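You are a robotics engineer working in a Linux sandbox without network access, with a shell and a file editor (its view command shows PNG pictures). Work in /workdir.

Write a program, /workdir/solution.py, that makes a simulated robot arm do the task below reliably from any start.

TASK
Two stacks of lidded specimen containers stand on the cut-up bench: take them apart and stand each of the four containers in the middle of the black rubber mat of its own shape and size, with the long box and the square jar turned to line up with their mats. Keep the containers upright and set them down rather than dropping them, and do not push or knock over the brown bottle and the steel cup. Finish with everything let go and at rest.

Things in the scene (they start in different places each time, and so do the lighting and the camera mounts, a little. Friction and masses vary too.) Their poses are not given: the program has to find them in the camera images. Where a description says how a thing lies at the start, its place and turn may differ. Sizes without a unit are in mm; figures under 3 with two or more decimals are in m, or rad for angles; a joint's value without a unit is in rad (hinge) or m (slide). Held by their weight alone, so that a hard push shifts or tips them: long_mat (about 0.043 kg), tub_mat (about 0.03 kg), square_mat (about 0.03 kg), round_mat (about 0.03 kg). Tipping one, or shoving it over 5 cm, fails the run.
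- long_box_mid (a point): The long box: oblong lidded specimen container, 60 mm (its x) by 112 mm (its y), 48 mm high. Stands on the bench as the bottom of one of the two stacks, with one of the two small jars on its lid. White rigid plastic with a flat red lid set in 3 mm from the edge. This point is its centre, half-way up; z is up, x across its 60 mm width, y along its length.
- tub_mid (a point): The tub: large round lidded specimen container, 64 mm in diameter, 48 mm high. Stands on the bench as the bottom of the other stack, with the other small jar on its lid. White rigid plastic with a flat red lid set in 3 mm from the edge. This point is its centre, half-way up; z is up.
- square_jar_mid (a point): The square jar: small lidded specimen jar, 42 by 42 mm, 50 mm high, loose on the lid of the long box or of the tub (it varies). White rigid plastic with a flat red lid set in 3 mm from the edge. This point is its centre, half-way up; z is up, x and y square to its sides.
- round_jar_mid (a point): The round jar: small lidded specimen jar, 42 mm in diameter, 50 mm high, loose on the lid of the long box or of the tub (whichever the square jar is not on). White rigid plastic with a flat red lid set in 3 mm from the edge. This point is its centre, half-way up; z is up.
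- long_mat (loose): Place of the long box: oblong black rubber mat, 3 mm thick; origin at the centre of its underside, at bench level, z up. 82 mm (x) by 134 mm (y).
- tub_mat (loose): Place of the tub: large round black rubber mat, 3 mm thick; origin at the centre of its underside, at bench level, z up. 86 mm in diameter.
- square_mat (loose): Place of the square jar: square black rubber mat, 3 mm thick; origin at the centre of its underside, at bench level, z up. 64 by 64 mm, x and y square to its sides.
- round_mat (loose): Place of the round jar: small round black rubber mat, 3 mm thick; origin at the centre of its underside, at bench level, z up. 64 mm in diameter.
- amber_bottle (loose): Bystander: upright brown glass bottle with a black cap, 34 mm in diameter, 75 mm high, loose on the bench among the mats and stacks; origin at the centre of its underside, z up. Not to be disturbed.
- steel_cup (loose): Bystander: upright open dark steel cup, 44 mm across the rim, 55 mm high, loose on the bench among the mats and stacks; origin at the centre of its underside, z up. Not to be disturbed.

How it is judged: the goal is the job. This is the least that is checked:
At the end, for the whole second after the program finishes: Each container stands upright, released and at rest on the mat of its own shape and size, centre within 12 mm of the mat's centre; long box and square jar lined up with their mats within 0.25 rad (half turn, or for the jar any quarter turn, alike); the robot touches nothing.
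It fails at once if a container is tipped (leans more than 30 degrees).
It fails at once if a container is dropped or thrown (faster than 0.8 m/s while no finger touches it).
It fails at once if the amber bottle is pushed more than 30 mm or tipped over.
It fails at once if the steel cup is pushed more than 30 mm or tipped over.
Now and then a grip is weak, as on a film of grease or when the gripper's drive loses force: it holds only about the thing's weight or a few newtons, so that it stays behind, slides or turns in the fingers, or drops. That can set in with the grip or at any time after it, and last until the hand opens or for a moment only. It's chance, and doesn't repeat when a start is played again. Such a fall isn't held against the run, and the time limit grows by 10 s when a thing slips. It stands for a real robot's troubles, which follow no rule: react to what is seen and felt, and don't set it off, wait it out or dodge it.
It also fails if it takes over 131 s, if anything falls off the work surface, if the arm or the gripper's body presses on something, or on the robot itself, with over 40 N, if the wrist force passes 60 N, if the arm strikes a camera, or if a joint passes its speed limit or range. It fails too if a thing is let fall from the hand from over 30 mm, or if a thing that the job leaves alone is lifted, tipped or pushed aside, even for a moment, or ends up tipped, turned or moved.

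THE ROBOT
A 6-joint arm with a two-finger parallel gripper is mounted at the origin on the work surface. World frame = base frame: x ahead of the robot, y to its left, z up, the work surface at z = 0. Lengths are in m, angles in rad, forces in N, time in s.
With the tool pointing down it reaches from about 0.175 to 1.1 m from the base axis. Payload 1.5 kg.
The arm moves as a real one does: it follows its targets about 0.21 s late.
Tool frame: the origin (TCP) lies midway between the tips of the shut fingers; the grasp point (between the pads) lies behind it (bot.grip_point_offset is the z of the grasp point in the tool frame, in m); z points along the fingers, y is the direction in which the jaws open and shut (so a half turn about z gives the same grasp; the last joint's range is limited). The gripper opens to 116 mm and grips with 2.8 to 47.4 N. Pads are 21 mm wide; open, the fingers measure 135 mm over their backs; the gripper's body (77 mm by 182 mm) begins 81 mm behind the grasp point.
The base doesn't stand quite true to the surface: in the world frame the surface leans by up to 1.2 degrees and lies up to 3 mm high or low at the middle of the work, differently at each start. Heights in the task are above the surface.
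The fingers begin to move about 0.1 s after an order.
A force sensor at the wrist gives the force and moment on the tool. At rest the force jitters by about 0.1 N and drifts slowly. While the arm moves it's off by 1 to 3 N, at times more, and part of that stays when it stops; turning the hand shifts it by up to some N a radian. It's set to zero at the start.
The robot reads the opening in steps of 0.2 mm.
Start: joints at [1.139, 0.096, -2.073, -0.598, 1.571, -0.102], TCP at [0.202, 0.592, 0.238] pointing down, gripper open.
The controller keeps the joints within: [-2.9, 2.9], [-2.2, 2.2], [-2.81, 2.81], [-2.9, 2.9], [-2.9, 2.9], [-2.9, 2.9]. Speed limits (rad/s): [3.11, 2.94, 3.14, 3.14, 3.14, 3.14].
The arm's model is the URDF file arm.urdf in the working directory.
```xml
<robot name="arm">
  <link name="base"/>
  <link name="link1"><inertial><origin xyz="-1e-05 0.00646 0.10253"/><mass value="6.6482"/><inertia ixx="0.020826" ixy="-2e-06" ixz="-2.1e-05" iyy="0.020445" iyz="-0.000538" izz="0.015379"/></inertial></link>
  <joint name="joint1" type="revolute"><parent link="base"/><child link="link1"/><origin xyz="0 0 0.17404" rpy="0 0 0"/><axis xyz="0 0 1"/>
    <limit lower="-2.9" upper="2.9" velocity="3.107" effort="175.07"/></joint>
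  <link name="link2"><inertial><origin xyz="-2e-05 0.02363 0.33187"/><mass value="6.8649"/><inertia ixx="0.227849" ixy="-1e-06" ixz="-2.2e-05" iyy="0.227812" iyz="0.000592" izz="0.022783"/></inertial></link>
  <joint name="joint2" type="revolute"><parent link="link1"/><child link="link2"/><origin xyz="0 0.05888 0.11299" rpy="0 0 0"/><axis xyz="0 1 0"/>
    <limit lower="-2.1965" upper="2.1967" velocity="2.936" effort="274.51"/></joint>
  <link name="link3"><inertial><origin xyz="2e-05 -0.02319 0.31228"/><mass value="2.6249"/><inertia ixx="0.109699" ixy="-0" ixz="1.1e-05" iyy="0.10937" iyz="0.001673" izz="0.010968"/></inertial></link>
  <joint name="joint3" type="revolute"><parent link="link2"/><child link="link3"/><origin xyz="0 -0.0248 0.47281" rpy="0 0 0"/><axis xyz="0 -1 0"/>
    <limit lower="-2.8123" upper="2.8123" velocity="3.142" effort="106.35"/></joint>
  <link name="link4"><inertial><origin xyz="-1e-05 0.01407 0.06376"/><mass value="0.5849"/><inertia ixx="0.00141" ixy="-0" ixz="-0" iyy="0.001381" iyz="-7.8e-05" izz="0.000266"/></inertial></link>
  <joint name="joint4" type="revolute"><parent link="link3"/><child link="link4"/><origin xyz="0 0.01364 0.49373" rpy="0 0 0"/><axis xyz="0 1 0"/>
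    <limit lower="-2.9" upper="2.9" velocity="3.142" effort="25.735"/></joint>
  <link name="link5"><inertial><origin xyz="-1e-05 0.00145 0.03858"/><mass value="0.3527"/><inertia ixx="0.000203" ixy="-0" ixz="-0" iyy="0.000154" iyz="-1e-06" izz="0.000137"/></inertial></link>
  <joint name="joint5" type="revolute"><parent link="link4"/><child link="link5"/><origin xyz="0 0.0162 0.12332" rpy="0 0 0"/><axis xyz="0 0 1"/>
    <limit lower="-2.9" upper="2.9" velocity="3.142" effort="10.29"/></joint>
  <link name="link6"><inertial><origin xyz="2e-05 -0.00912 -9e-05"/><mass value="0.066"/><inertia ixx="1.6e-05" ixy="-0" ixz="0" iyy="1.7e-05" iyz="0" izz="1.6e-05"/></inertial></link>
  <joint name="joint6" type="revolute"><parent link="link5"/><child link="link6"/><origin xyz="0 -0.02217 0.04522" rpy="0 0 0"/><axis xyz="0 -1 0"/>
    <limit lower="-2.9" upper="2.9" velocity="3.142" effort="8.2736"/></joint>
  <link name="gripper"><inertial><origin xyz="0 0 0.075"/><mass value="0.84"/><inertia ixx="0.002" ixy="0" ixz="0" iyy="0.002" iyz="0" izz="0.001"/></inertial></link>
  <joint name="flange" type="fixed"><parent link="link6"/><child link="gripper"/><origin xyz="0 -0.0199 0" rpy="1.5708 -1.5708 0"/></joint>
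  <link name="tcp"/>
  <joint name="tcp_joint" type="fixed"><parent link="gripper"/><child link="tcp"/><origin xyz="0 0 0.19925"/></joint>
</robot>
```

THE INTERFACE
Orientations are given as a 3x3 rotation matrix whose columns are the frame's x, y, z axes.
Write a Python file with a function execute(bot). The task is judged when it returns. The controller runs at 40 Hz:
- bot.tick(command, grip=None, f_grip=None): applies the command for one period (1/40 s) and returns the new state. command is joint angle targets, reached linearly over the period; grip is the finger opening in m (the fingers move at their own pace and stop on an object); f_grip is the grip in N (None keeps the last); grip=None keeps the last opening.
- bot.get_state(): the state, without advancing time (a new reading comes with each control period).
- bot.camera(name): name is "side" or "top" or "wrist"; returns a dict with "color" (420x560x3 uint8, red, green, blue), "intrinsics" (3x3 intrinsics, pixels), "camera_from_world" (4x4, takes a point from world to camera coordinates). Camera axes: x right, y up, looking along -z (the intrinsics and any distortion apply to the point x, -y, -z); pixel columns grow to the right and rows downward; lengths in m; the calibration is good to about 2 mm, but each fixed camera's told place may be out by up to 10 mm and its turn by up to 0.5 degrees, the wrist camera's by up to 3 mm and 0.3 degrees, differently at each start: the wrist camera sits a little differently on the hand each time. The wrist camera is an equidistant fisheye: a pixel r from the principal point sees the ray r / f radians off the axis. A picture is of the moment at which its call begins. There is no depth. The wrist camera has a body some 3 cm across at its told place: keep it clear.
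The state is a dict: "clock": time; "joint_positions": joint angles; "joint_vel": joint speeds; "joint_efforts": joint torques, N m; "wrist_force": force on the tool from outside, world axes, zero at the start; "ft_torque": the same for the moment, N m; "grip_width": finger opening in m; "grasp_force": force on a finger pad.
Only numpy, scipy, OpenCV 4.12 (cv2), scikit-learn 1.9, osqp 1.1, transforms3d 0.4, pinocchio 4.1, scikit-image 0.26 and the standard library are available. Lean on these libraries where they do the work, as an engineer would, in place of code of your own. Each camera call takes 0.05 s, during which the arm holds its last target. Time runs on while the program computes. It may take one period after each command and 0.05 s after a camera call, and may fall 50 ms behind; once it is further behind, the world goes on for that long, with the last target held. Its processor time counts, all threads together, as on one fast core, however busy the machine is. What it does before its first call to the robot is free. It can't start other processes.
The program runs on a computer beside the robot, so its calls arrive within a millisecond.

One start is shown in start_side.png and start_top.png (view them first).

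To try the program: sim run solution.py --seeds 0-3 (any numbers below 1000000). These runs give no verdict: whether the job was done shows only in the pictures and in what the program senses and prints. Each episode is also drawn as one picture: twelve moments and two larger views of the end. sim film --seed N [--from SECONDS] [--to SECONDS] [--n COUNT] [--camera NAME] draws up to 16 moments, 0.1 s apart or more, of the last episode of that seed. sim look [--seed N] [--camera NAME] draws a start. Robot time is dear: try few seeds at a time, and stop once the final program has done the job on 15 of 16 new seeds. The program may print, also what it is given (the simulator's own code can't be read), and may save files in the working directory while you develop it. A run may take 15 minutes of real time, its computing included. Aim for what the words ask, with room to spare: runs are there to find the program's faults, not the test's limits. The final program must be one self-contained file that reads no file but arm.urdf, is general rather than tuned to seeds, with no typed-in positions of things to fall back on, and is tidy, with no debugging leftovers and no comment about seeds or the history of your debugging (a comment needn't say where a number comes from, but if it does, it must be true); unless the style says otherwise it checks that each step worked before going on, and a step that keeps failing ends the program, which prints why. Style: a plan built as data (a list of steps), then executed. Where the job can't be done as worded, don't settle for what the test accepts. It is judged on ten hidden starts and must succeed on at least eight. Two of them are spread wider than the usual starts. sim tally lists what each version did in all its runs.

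View /workdir/start_side.png

View /workdir/start_top.png

```bash
cd /workdir; ls -la; cat arm.urdf | head -60; sim --help; nproc
```

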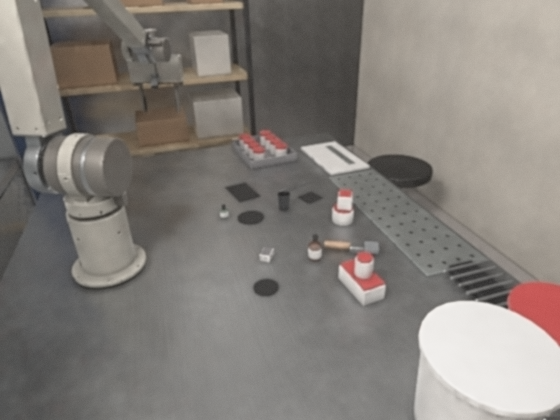

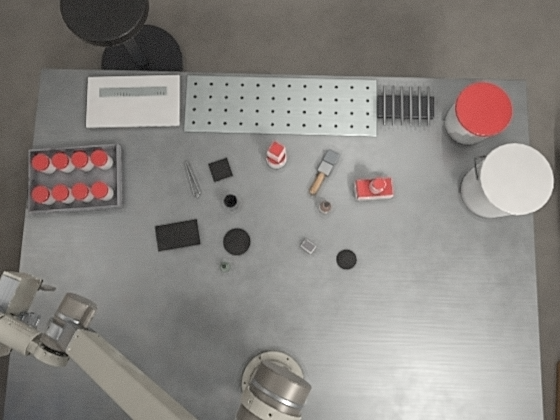

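```text
total 600
drwxr-xr-x  3 agent agent   4096 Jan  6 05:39 .
drwxr-xr-x 23 root  root    4096 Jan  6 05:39 ..
-rw-r--r--  1 agent agent   3054 Jan  1  1970 arm.urdf
drwxr-xr-x  2 agent agent   4096 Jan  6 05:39 pics
-rw-r--r--  1 agent agent 272931 Jan  1  1970 start_side.png
-rw-r--r--  1 agent agent 319812 Jan  1  1970 start_top.png
<robot name="arm">
  <link name="base"/>
  <link name="link1"><inertial><origin xyz="-1e-05 0.00646 0.10253"/><mass value="6.6482"/><inertia ixx="0.020826" ixy="-2e-06" ixz="-2.1e-05" iyy="0.020445" iyz="-0.000538" izz="0.015379"/></inertial></link>
  <joint name="joint1" type="revolute"><parent link="base"/><child link="link1"/><origin xyz="0 0 0.17404" rpy="0 0 0"/><axis xyz="0 0 1"/>
    <limit lower="-2.9" upper="2.9" velocity="3.107" effort="175.07"/></joint>
  <link name="link2"><inertial><origin xyz="-2e-05 0.02363 0.33187"/><mass value="6.8649"/><inertia ixx="0.227849" ixy="-1e-06" ixz="-2.2e-05" iyy="0.227812" iyz="0.000592" izz="0.022783"/></inertial></link>
  <joint name="joint2" type="revolute"><parent link="link1"/><child link="link2"/><origin xyz="0 0.05888 0.11299" rpy="0 0 0"/><axis xyz="0 1 0"/>
    <limit lower="-2.1965" upper="2.1967" velocity="2.936" effort="274.51"/></joint>
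  <link name="link3"><inertial><origin xyz="2e-05 -0.02319 0.31228"/><mass value="2.6249"/><inertia ixx="0.109699" ixy="-0" ixz="1.1e-05" iyy="0.10937" iyz="0.001673" izz="0.010968"/></inertial></link>
  <joint name="joint3" type="revolute"><parent link="link2"/><child link="link3"/><origin xyz="0 -0.0248 0.47281" rpy="0 0 0"/><axis xyz="0 -1 0"/>
    <limit lower="-2.8123" upper="2.8123" velocity="3.142" effort="106.35"/></joint>
  <link name="link4"><inertial><origin xyz="-1e-05 0.01407 0.06376"/><mass value="0.5849"/><inertia ixx="0.00141" ixy="-0" ixz="-0" iyy="0.001381" iyz="-7.8e-05" izz="0.000266"/></inertial></link>
  <joint name="joint4" type="revolute"><parent link="link3"/><child link="link4"/><origin xyz="0 0.01364 0.49373" rpy="0 0 0"/><axis xyz="0 1 0"/>
    <limit lower="-2.9" upper="2.9" velocity="3.142" effort="25.735"/></joint>
  <link name="link5"><inertial><origin xyz="-1e-05 0.00145 0.03858"/><mass value="0.3527"/><inertia ixx="0.000203" ixy="-0" ixz="-0" iyy="0.000154" iyz="-1e-06" izz="0.000137"/></inertial></link>
  <joint name="joint5" type="revolute"><parent link="link4"/><child link="link5"/><origin xyz="0 0.0162 0.12332" rpy="0 0 0"/><axis xyz="0 0 1"/>
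    <limit lower="-2.9" upper="2.9" velocity="3.142" effort="10.29"/></joint>
  <link name="link6"><inertial><origin xyz="2e-05 -0.00912 -9e-05"/><mass value="0.066"/><inertia ixx="1.6e-05" ixy="-0" ixz="0" iyy="1.7e-05" iyz="0" izz="1.6e-05"/></inertial></link>
  <joint name="joint6" type="revolute"><parent link="link5"/><child link="link6"/><origin xyz="0 -0.02217 0.04522" rpy="0 0 0"/><axis xyz="0 -1 0"/>
    <limit lower="-2.9" upper="2.9" velocity="3.142" effort="8.2736"/></joint>
  <link name="gripper"><inertial><origin xyz="0 0 0.075"/><mass value="0.84"/><inertia ixx="0.002" ixy="0" ixz="0" iyy="0.002" iyz="0" izz="0.001"/></inertial></link>
  <joint name="flange" type="fixed"><parent link="link6"/><child link="gripper"/><origin xyz="0 -0.0199 0" rpy="1.5708 -1.5708 0"/></joint>
  <link name="tcp"/>
  <joint name="tcp_joint" type="fixed"><parent link="gripper"/><child link="tcp"/><origin xyz="0 0 0.19925"/></joint>
</robot>usage: sim [-h] {run,look,film,tally} ...

positional arguments:
  {run,look,film,tally}

options:
  -h, --help            show this help message and exit
4
```

```bash
cd /workdir; for c in run look film tally; do sim $c --help; done; for s in 1 2 3; do sim look --seed $s; done; sim look --seed 1 --camera wrist; ls pics; sim tally
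```

```text
usage: sim run [-h] [--seeds SEEDS] [--film] program

positional arguments:
  program

options:
  -h, --help     show this help message and exit
  --seeds SEEDS
  --film
usage: sim look [-h] [--seed SEED] [--camera CAMERA]

options:
  -h, --help       show this help message and exit
  --seed SEED
  --camera CAMERA
usage: sim film [-h] [--seed SEED] [--from START] [--to STOP] [--n N]
                [--camera CAMERA]

options:
  -h, --help       show this help message and exit
  --seed SEED
  --from START
  --to STOP
  --n N
  --camera CAMERA
usage: sim tally [-h] [program]

positional arguments:
  program

options:
  -h, --help  show this help message and exit
picture: /workdir/pics/look_1.png
picture: /workdir/pics/look_2.png
picture: /workdir/pics/look_3.png
picture: /workdir/pics/look_4.png
look_1.png
look_2.png
look_3.png
look_4.png
no runs yet
```

View /workdir/pics/look_1.png

View /workdir/pics/look_2.png

View /workdir/pics/look_4.png

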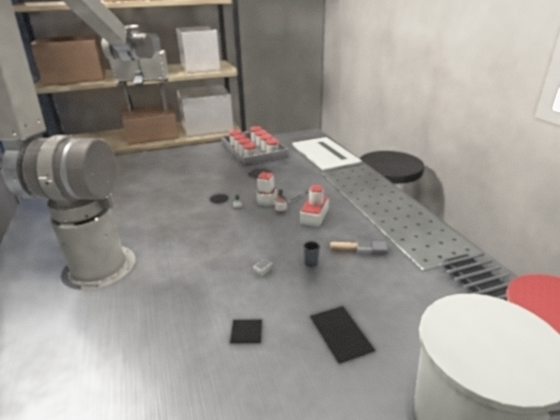

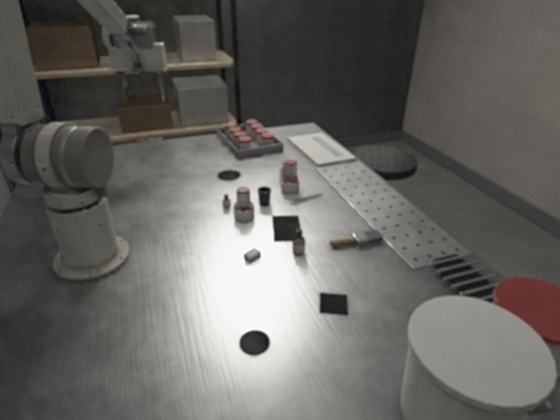

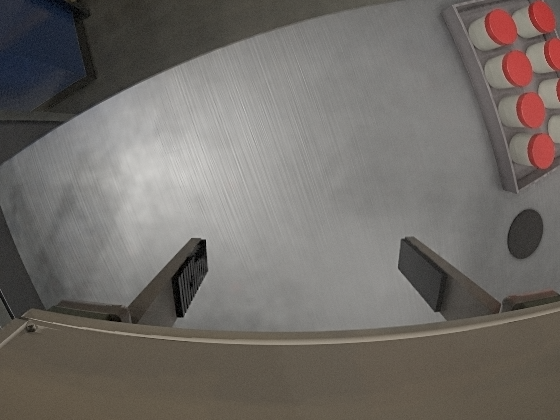

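```bash
cd /workdir; mkdir -p dev data; cat > dev/cap0.py <<'E'
import numpy as np, pickle, time, os
def execute(bot):
    np.set_printoptions(precision=4,suppress=True,linewidth=150)
    d={n:bot.camera(n) for n in ('top','side','wrist')}
    d['state']=bot.get_state()
    print(d['state'],bot.grip_point_offset,[a for a in dir(bot) if a[0]!='_'])
    for n in ('top','side','wrist'):
        print(n,{k:v for k,v in d[n].items() if k!='color'}, np.linalg.inv(d[n]['camera_from_world']))
    pickle.dump(d,open('data/c0_%d.pkl'%(d['top']['camera_from_world'][0,3]*1e6%100000),'wb'))
E
time sim run dev/cap0.py --seeds 0; ls data
```

```text
seed 0: ran (1.45 s)
  peaks (forces smoothed over 0.04 s; joint_speed as a share of its limit): {'wrist_N': 0.02, 'joint_speed': 0.0}
  printed:
    {'clock': 0.15, 'joint_positions': array([ 1.1395,  0.096 , -2.0738, -0.5975,  1.5708, -0.1025]), 'joint_vel': array([-0.0005, -0.0003, -0.0002, -0.0008,  0.0001, -0.    ]), 'joint_efforts': array([ -0.0383, -30.3672,  21.3146,  -2.348 ,   0.0071,   0.0121]), 'wrist_force': array([-0.003 ,  0.0471, -0.0183]), 'ft_torque': array([-0.0004,  0.0053, -0.0061]), 'grasp_force': 0.0, 'grip_width': 0.116025} -0.0115 ['IKError', 'camera', 'get_state', 'grip_point_offset', 'tick']
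    top {'intrinsics': array([[467.8155,   0.    , 276.7614],
           [  0.    , 467.8155, 212.9988],
           [  0.    ,   0.    ,   1.    ]]), 'camera_from_world': array([[-0.0102, -0.9999, -0.0102, -0.0052],
           [ 0.9886, -0.0116,  0.1502, -0.5136],
           [-0.1503, -0.0086,  0.9886, -1.3897],
           [ 0.    ,  0.    ,  0.    ,  1.    ]])} [[-0.0102  0.9886 -0.1503  0.2988]
     [-0.9999 -0.0116 -0.0086 -0.0231]
     [-0.0102  0.1502  0.9886  1.4509]
     [ 0.      0.      0.      1.    ]]
    side {'intrinsics': array([[399.5026,   0.    , 279.9126],
           [  0.    , 399.5026, 205.9666],
           [  0.    ,   0.    ,   1.    ]]), 'camera_from_world': array([[ 0.9503, -0.3114,  0.0007, -0.4853],
           [ 0.1467,  0.4496,  0.8811, -0.1337],
           [-0.2747, -0.8372,  0.4729, -1.0441],
           [ 0.    ,  0.    ,  0.    ,  1.    ]])} [[ 0.9503  0.1467 -0.2747  0.1939]
     [-0.3114  0.4496 -0.8372 -0.9651]
     [ 0.0007  0.8811  0.4729  0.612 ]
     [ 0.      0.      0.      1.    ]]
    wrist {'intrinsics': array([[325.1923,   0.    , 280.9221],
           [  0.    , 325.1923, 211.2608],
           [  0.    ,   0.    ,   1.    ]]), 'camera_from_world': array([[ 0.9465, -0.3227, -0.0007,  0.0158],
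           [ 0.3145,  0.923 , -0.2216, -0.5806],
           [ 0.0721,  0.2095,  0.9751, -0.5595],
           [ 0.    ,  0.    ,  0.    ,  1.    ]])} [[ 0.9465  0.3145  0.0721  0.208 ]
     [-0.3227  0.923   0.2095  0.6582]
     [-0.0007 -0.2216  0.9751  0.4169]
     [ 0.      0.      0.      1.    ]]
1 run
c0_94843.pkl

real	0m2.035s
user	0m0.019s
sys	0m0.007s
```

```bash
cd /workdir; rm data/*; cat > dev/cap0.py <<'E'
import numpy as np, pickle
def execute(bot):
    d={n:bot.camera(n) for n in ('top','side','wrist')}
    d['state']=bot.get_state()
    k='%05d'%(d['top']['camera_from_world'][0,3]*1e7%100000)
    print('KEY',k,d['state']['joint_positions'].round(3))
    pickle.dump(d,open('data/c0_%s.pkl'%k,'wb'))
E
sim run dev/cap0.py --seeds 0-11 | grep -E "seed|KEY" | tee /tmp/o; python3 - <<'E'
import re,os,pickle,cv2,numpy as np
t=open('/tmp/o').read()
ims=[]
for s,k in re.findall(r'seed (\d+):.*?KEY (\d+)',t,re.S):
    os.rename(f'data/c0_{k}.pkl',f'data/start{s}.pkl')
    ims.append(pickle.load(open(f'data/start{s}.pkl','rb'))['top']['color'][...,::-1])
cv2.imwrite('pics/m.png',np.vstack([np.hstack(ims[i:i+3]) for i in range(0,12,3)]))
E
```

View /workdir/pics/m.png

```text
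seed 0: ran (1.45 s)
    KEY 48433 [ 1.14   0.096 -2.074 -0.597  1.571 -0.103]
seed 1: ran (1.45 s)
    KEY 94584 [ 1.14   0.096 -2.074 -0.597  1.571 -0.102]
seed 2: ran (1.45 s)
    KEY 39526 [ 1.14   0.096 -2.074 -0.597  1.571 -0.103]
seed 3: ran (1.45 s)
    KEY 02053 [ 1.14   0.096 -2.074 -0.597  1.571 -0.103]
seed 4: ran (1.45 s)
    KEY 91871 [ 1.14   0.096 -2.074 -0.597  1.571 -0.103]
seed 5: ran (1.45 s)
    KEY 10116 [ 1.14   0.096 -2.074 -0.597  1.571 -0.102]
seed 6: ran (1.45 s)
    KEY 07426 [ 1.14   0.096 -2.074 -0.597  1.571 -0.103]
seed 7: ran (1.45 s)
    KEY 91236 [ 1.139  0.096 -2.074 -0.597  1.571 -0.102]
seed 8: ran (1.45 s)
    KEY 51218 [ 1.14   0.096 -2.074 -0.597  1.571 -0.103]
seed 9: ran (1.45 s)
    KEY 30816 [ 1.139  0.096 -2.074 -0.597  1.571 -0.102]
seed 10: ran (1.45 s)
    KEY 90518 [ 1.14   0.096 -2.074 -0.597  1.571 -0.103]
seed 11: ran (1.45 s)
    KEY 45870 [ 1.139  0.096 -2.074 -0.597  1.571 -0.103]
```

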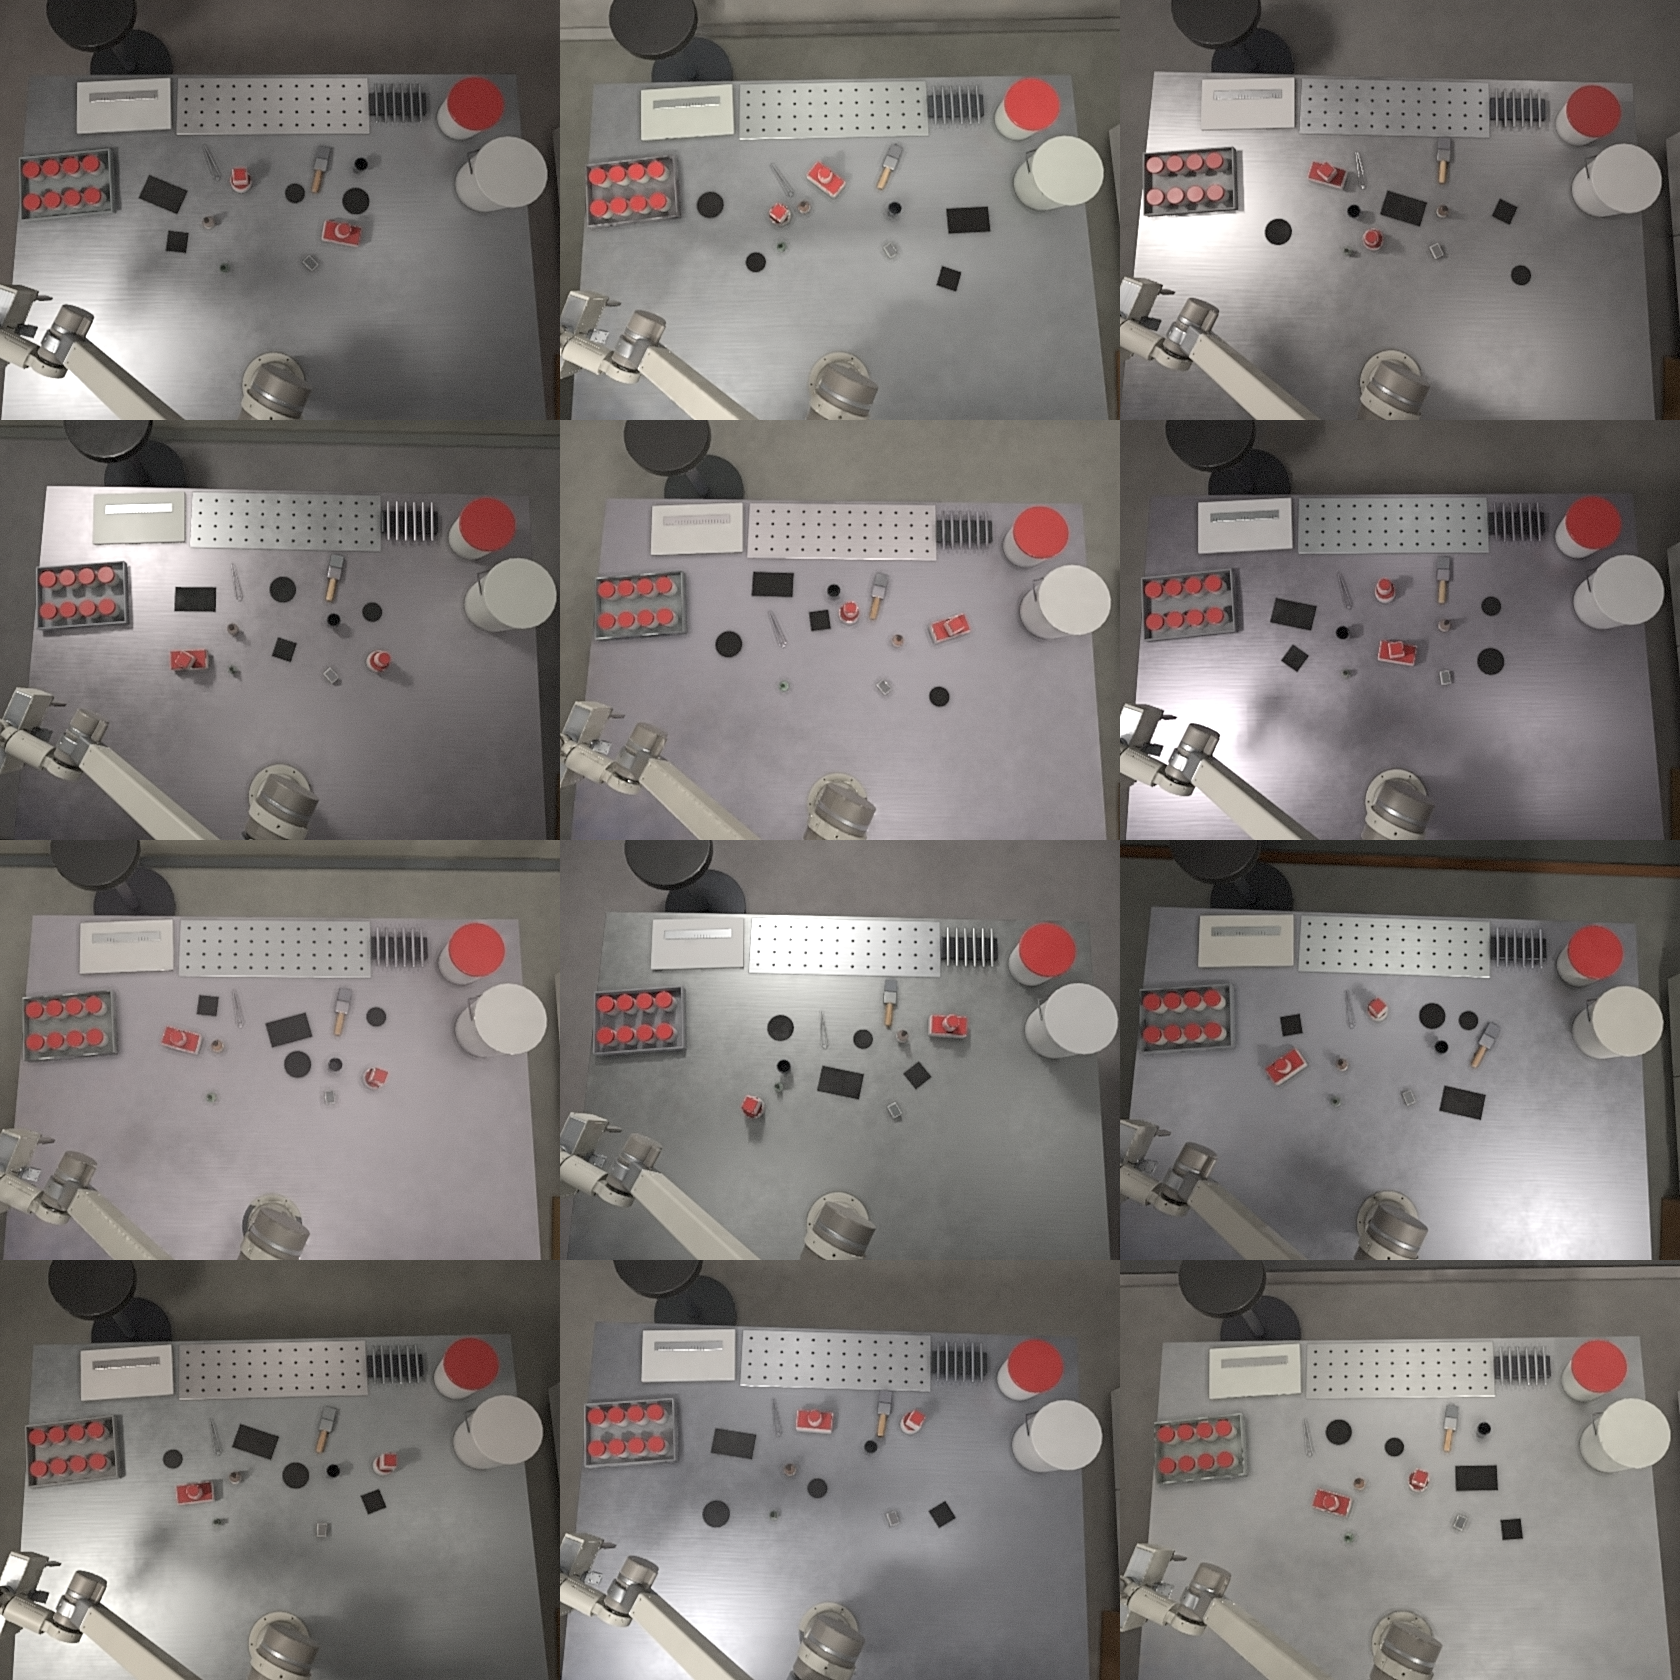

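```bash
cd /workdir; cat > dev/cap1.py <<'E'
import numpy as np, pickle, pinocchio as pin
model=pin.buildModelFromUrdf('arm.urdf'); data=model.createData(); fid=model.getFrameId('tcp')
def fk(q):
    pin.framesForwardKinematics(model,data,q); return data.oMf[fid].homogeneous.copy()
def rot(yaw):
    c,s=np.cos(yaw),np.sin(yaw); return np.array([[c,s,0],[s,-c,0],[0,0,-1.]])
def ik(p,R,q):
    q=q.copy()
    for _ in range(30):
        T=fk(q); e=np.r_[p-T[:3,3],pin.log3(R@T[:3,:3].T)]
        if np.abs(e).max()<1e-6: break
        J=pin.computeFrameJacobian(model,data,q,fid,pin.LOCAL_WORLD_ALIGNED)
        q+=np.clip(np.linalg.solve(J,e),-.3,.3)
    return q
def execute(bot):
    np.set_printoptions(precision=4,suppress=True,linewidth=150)
    d={n:bot.camera(n) for n in ('top','side','wrist')}
    k='%05d'%(d['top']['camera_from_world'][0,3]*1e7%100000)
    q=bot.get_state()['joint_positions']; T=fk(q); p=T[:3,3]; yaw=np.arctan2(T[1,0],T[0,0])
    print('KEY',k,T,np.linalg.inv(T)@np.linalg.inv(d['wrist']['camera_from_world']))
    cam=(np.linalg.inv(T)@np.linalg.inv(d['wrist']['camera_from_world']))[:3,3]
    y0=0 if cam[0]>0 else -np.pi
    d['views']=[];d['log']=[]
    for P,Y in [((.5,.33,.2),0.),((.5,.11,.2),0),((.5,-.11,.2),0),((.5,-.33,.2),0),((.5,-.25,.2),-1.57),((.5,0,.2),-1.57),((.5,0,.2),1.57),((.5,.25,.2),1.57)]:
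        P=np.array(P);Y+=y0
        n=int(40*max(1.,np.linalg.norm(P-p)/.3,abs(Y-yaw)/1.2))
        for i in range(1,n+17):
            t=min(i/n,1);s=t**3*(10-15*t+6*t*t)
            q=ik(p+(P-p)*s,rot(yaw+(Y-yaw)*s),q); st=bot.tick(q); d['log'].append((q,st))
        p,yaw=P,Y
        v=bot.camera('wrist'); v['q']=st['joint_positions']; d['views'].append(v)
        print(q,fk(v['q'])[:3,3]-P,(np.linalg.inv(fk(v['q']))@np.linalg.inv(v['camera_from_world']))[:3,3],st['wrist_force'])
    pickle.dump(d,open('data/c1_%s.pkl'%k,'wb'))
E
sim run dev/cap1.py --seeds 1-3; cd data; mv c1_94584.pkl sv1.pkl; mv c1_39526.pkl sv2.pkl; mv c1_02053.pkl sv3.pkl; cd ..; python3 - <<'E'
import pickle,cv2,numpy as np
ims=[[pickle.load(open(f'data/sv{s}.pkl','rb'))['views'][i]['color'][...,::-1] for s in (1,2,3)] for i in (0,1,3,5)]
cv2.imwrite('pics/m.png',np.vstack([np.hstack(r) for r in ims]))
E
```

View /workdir/pics/m.png

```text
seed 1: ran (15.27 s)
  peaks (forces smoothed over 0.04 s; joint_speed as a share of its limit): {'wrist_N': 1.18, 'joint_speed': 0.72}
  printed:
    KEY 94584 [[ 0.3229  0.9464 -0.0007  0.2016]
     [ 0.9464 -0.3229 -0.0014  0.5911]
     [-0.0015 -0.0002 -1.      0.2377]
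     [ 0.      0.      0.      1.    ]] [[ 0.0003  0.9755  0.2201  0.0653]
     [ 1.     -0.0004  0.0004 -0.0157]
     [ 0.0005  0.2201 -0.9755 -0.1793]
     [ 0.      0.      0.      1.    ]]
    [ 0.4765  0.1014 -2.1642 -0.6948  1.5708  0.4765] [-0.0014  0.001   0.0002] [ 0.0653 -0.0157 -0.1794] [-3.9384  0.2098  0.2633]
    [ 0.0914 -0.083  -2.3507 -0.6969  1.5708  0.0914] [0.0012 0.0013 0.0006] [ 0.0653 -0.0157 -0.1794] [-3.8242  0.2485 -0.0817]
    [-0.3417 -0.083  -2.3507 -0.6969  1.5708 -0.3417] [-0.0011  0.0017 -0.0006] [ 0.0653 -0.0157 -0.1794] [-3.8185  0.1306  0.1159]
    [-0.6903  0.1014 -2.1642 -0.6948  1.5708 -0.6903] [0.0005 0.0012 0.0005] [ 0.0653 -0.0157 -0.1793] [-3.895   0.4031  0.0786]
    [-0.5782  0.0201 -2.2517 -0.7009  1.5708  0.9918] [-0.0002 -0.0018 -0.0003] [ 0.0653 -0.0157 -0.1794] [-4.4078  4.5681  0.3288]
    [-0.1282 -0.1109 -2.3752 -0.6935  1.5708  1.4418] [ 0.0004 -0.0013  0.0006] [ 0.0653 -0.0157 -0.1794] [-4.7606  4.7875 -0.0573]
    [-0.1282 -0.1109 -2.3752 -0.6935  1.5708 -1.6982] [-0.     -0.      0.0003] [ 0.0653 -0.0157 -0.1794] [0.7684 0.7325 0.1804]
    [ 0.3491  0.0201 -2.2517 -0.7009  1.5708 -1.221 ] [-0.0009 -0.0018 -0.0006] [ 0.0653 -0.0157 -0.1794] [ 0.7346  1.0339 -0.1896]
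seed 2: ran (15.27 s)
  peaks (forces smoothed over 0.04 s; joint_speed as a share of its limit): {'wrist_N': 1.17, 'joint_speed': 0.72}
  printed:
    KEY 39526 [[ 0.3229  0.9464 -0.0007  0.2016]
     [ 0.9464 -0.3229 -0.0014  0.5911]
     [-0.0015 -0.0002 -1.      0.2377]
     [ 0.      0.      0.      1.    ]] [[ 0.0002  0.9755  0.2201  0.0653]
     [ 1.     -0.0003  0.0004 -0.0157]
     [ 0.0005  0.2201 -0.9755 -0.1793]
     [ 0.      0.      0.      1.    ]]
    [ 0.4765  0.1014 -2.1642 -0.6948  1.5708  0.4765] [-0.0014  0.001   0.0002] [ 0.0653 -0.0157 -0.1793] [-1.3891 -0.9085 -0.0353]
    [ 0.0914 -0.083  -2.3507 -0.6969  1.5708  0.0914] [0.0012 0.0013 0.0006] [ 0.0653 -0.0157 -0.1794] [-1.003  -0.9169  0.2176]
    [-0.3417 -0.083  -2.3507 -0.6969  1.5708 -0.3417] [-0.0011  0.0017 -0.0006] [ 0.0653 -0.0157 -0.1794] [-0.7938 -0.6782 -0.1335]
    [-0.6903  0.1014 -2.1642 -0.6948  1.5708 -0.6903] [0.0005 0.0012 0.0005] [ 0.0653 -0.0157 -0.1794] [-1.1587 -0.546   0.0211]
    [-0.5782  0.0201 -2.2517 -0.7009  1.5708  0.9918] [-0.0001 -0.0018 -0.0003] [ 0.0653 -0.0157 -0.1794] [-2.4798  0.3697  0.2674]
    [-0.1282 -0.1109 -2.3752 -0.6935  1.5708  1.4418] [ 0.0004 -0.0013  0.0005] [ 0.0653 -0.0157 -0.1793] [-2.1661  0.5905  0.1365]
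    [-0.1282 -0.1109 -2.3752 -0.6935  1.5708 -1.6982] [-0.     -0.      0.0003] [ 0.0653 -0.0157 -0.1794] [ 0.2184  0.0524 -0.0096]
    [ 0.3491  0.0201 -2.2517 -0.7009  1.5708 -1.221 ] [-0.0009 -0.0018 -0.0006] [ 0.0653 -0.0157 -0.1793] [0.3091 0.3715 0.14  ]
seed 3: ran (15.27 s)
  peaks (forces smoothed over 0.04 s; joint_speed as a share of its limit): {'wrist_N': 1.16, 'joint_speed': 0.72}
  printed:
    KEY 02053 [[ 0.3229  0.9464 -0.0007  0.2016]
     [ 0.9464 -0.3229 -0.0014  0.5911]
     [-0.0016 -0.0002 -1.      0.2377]
     [ 0.      0.      0.      1.    ]] [[ 0.0002  0.9755  0.22    0.0653]
     [ 1.     -0.0003  0.0004 -0.0157]
     [ 0.0005  0.22   -0.9755 -0.1794]
     [ 0.      0.      0.      1.    ]]
    [ 0.4765  0.1014 -2.1642 -0.6948  1.5708  0.4765] [-0.0015  0.001   0.0002] [ 0.0653 -0.0157 -0.1794] [ 0.2468 -1.4443 -0.5047]
    [ 0.0914 -0.083  -2.3507 -0.6969  1.5708  0.0914] [0.0012 0.0013 0.0006] [ 0.0653 -0.0157 -0.1794] [ 0.2617 -1.3364 -0.1346]
    [-0.3417 -0.083  -2.3507 -0.6969  1.5708 -0.3417] [-0.0011  0.0017 -0.0006] [ 0.0653 -0.0157 -0.1794] [-0.114  -0.9955 -0.4163]
    [-0.6903  0.1014 -2.1642 -0.6948  1.5708 -0.6903] [0.0005 0.0012 0.0005] [ 0.0653 -0.0157 -0.1793] [-0.0372 -0.8623 -0.2254]
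    [-0.5782  0.0201 -2.2517 -0.7009  1.5708  0.9918] [-0.0002 -0.0018 -0.0003] [ 0.0653 -0.0157 -0.1794] [-1.305  -1.5838 -0.3162]
    [-0.1282 -0.1109 -2.3752 -0.6935  1.5708  1.4418] [ 0.0004 -0.0013  0.0005] [ 0.0653 -0.0157 -0.1794] [-1.4496 -1.8225 -0.2139]
    [-0.1282 -0.1109 -2.3752 -0.6935  1.5708 -1.6982] [-0.     -0.      0.0003] [ 0.0653 -0.0157 -0.1794] [-0.3453 -0.1449 -0.2756]
    [ 0.3491  0.0201 -2.2517 -0.7009  1.5708 -1.221 ] [-0.0009 -0.0018 -0.0006] [ 0.0653 -0.0157 -0.1794] [-0.3498  0.1356 -0.4509]
seed 1 drawn, picture: /workdir/pics/film_16_1.png
seed 2 drawn, picture: /workdir/pics/film_16_2.png
seed 3 drawn, picture: /workdir/pics/film_16_3.png
3 run
```

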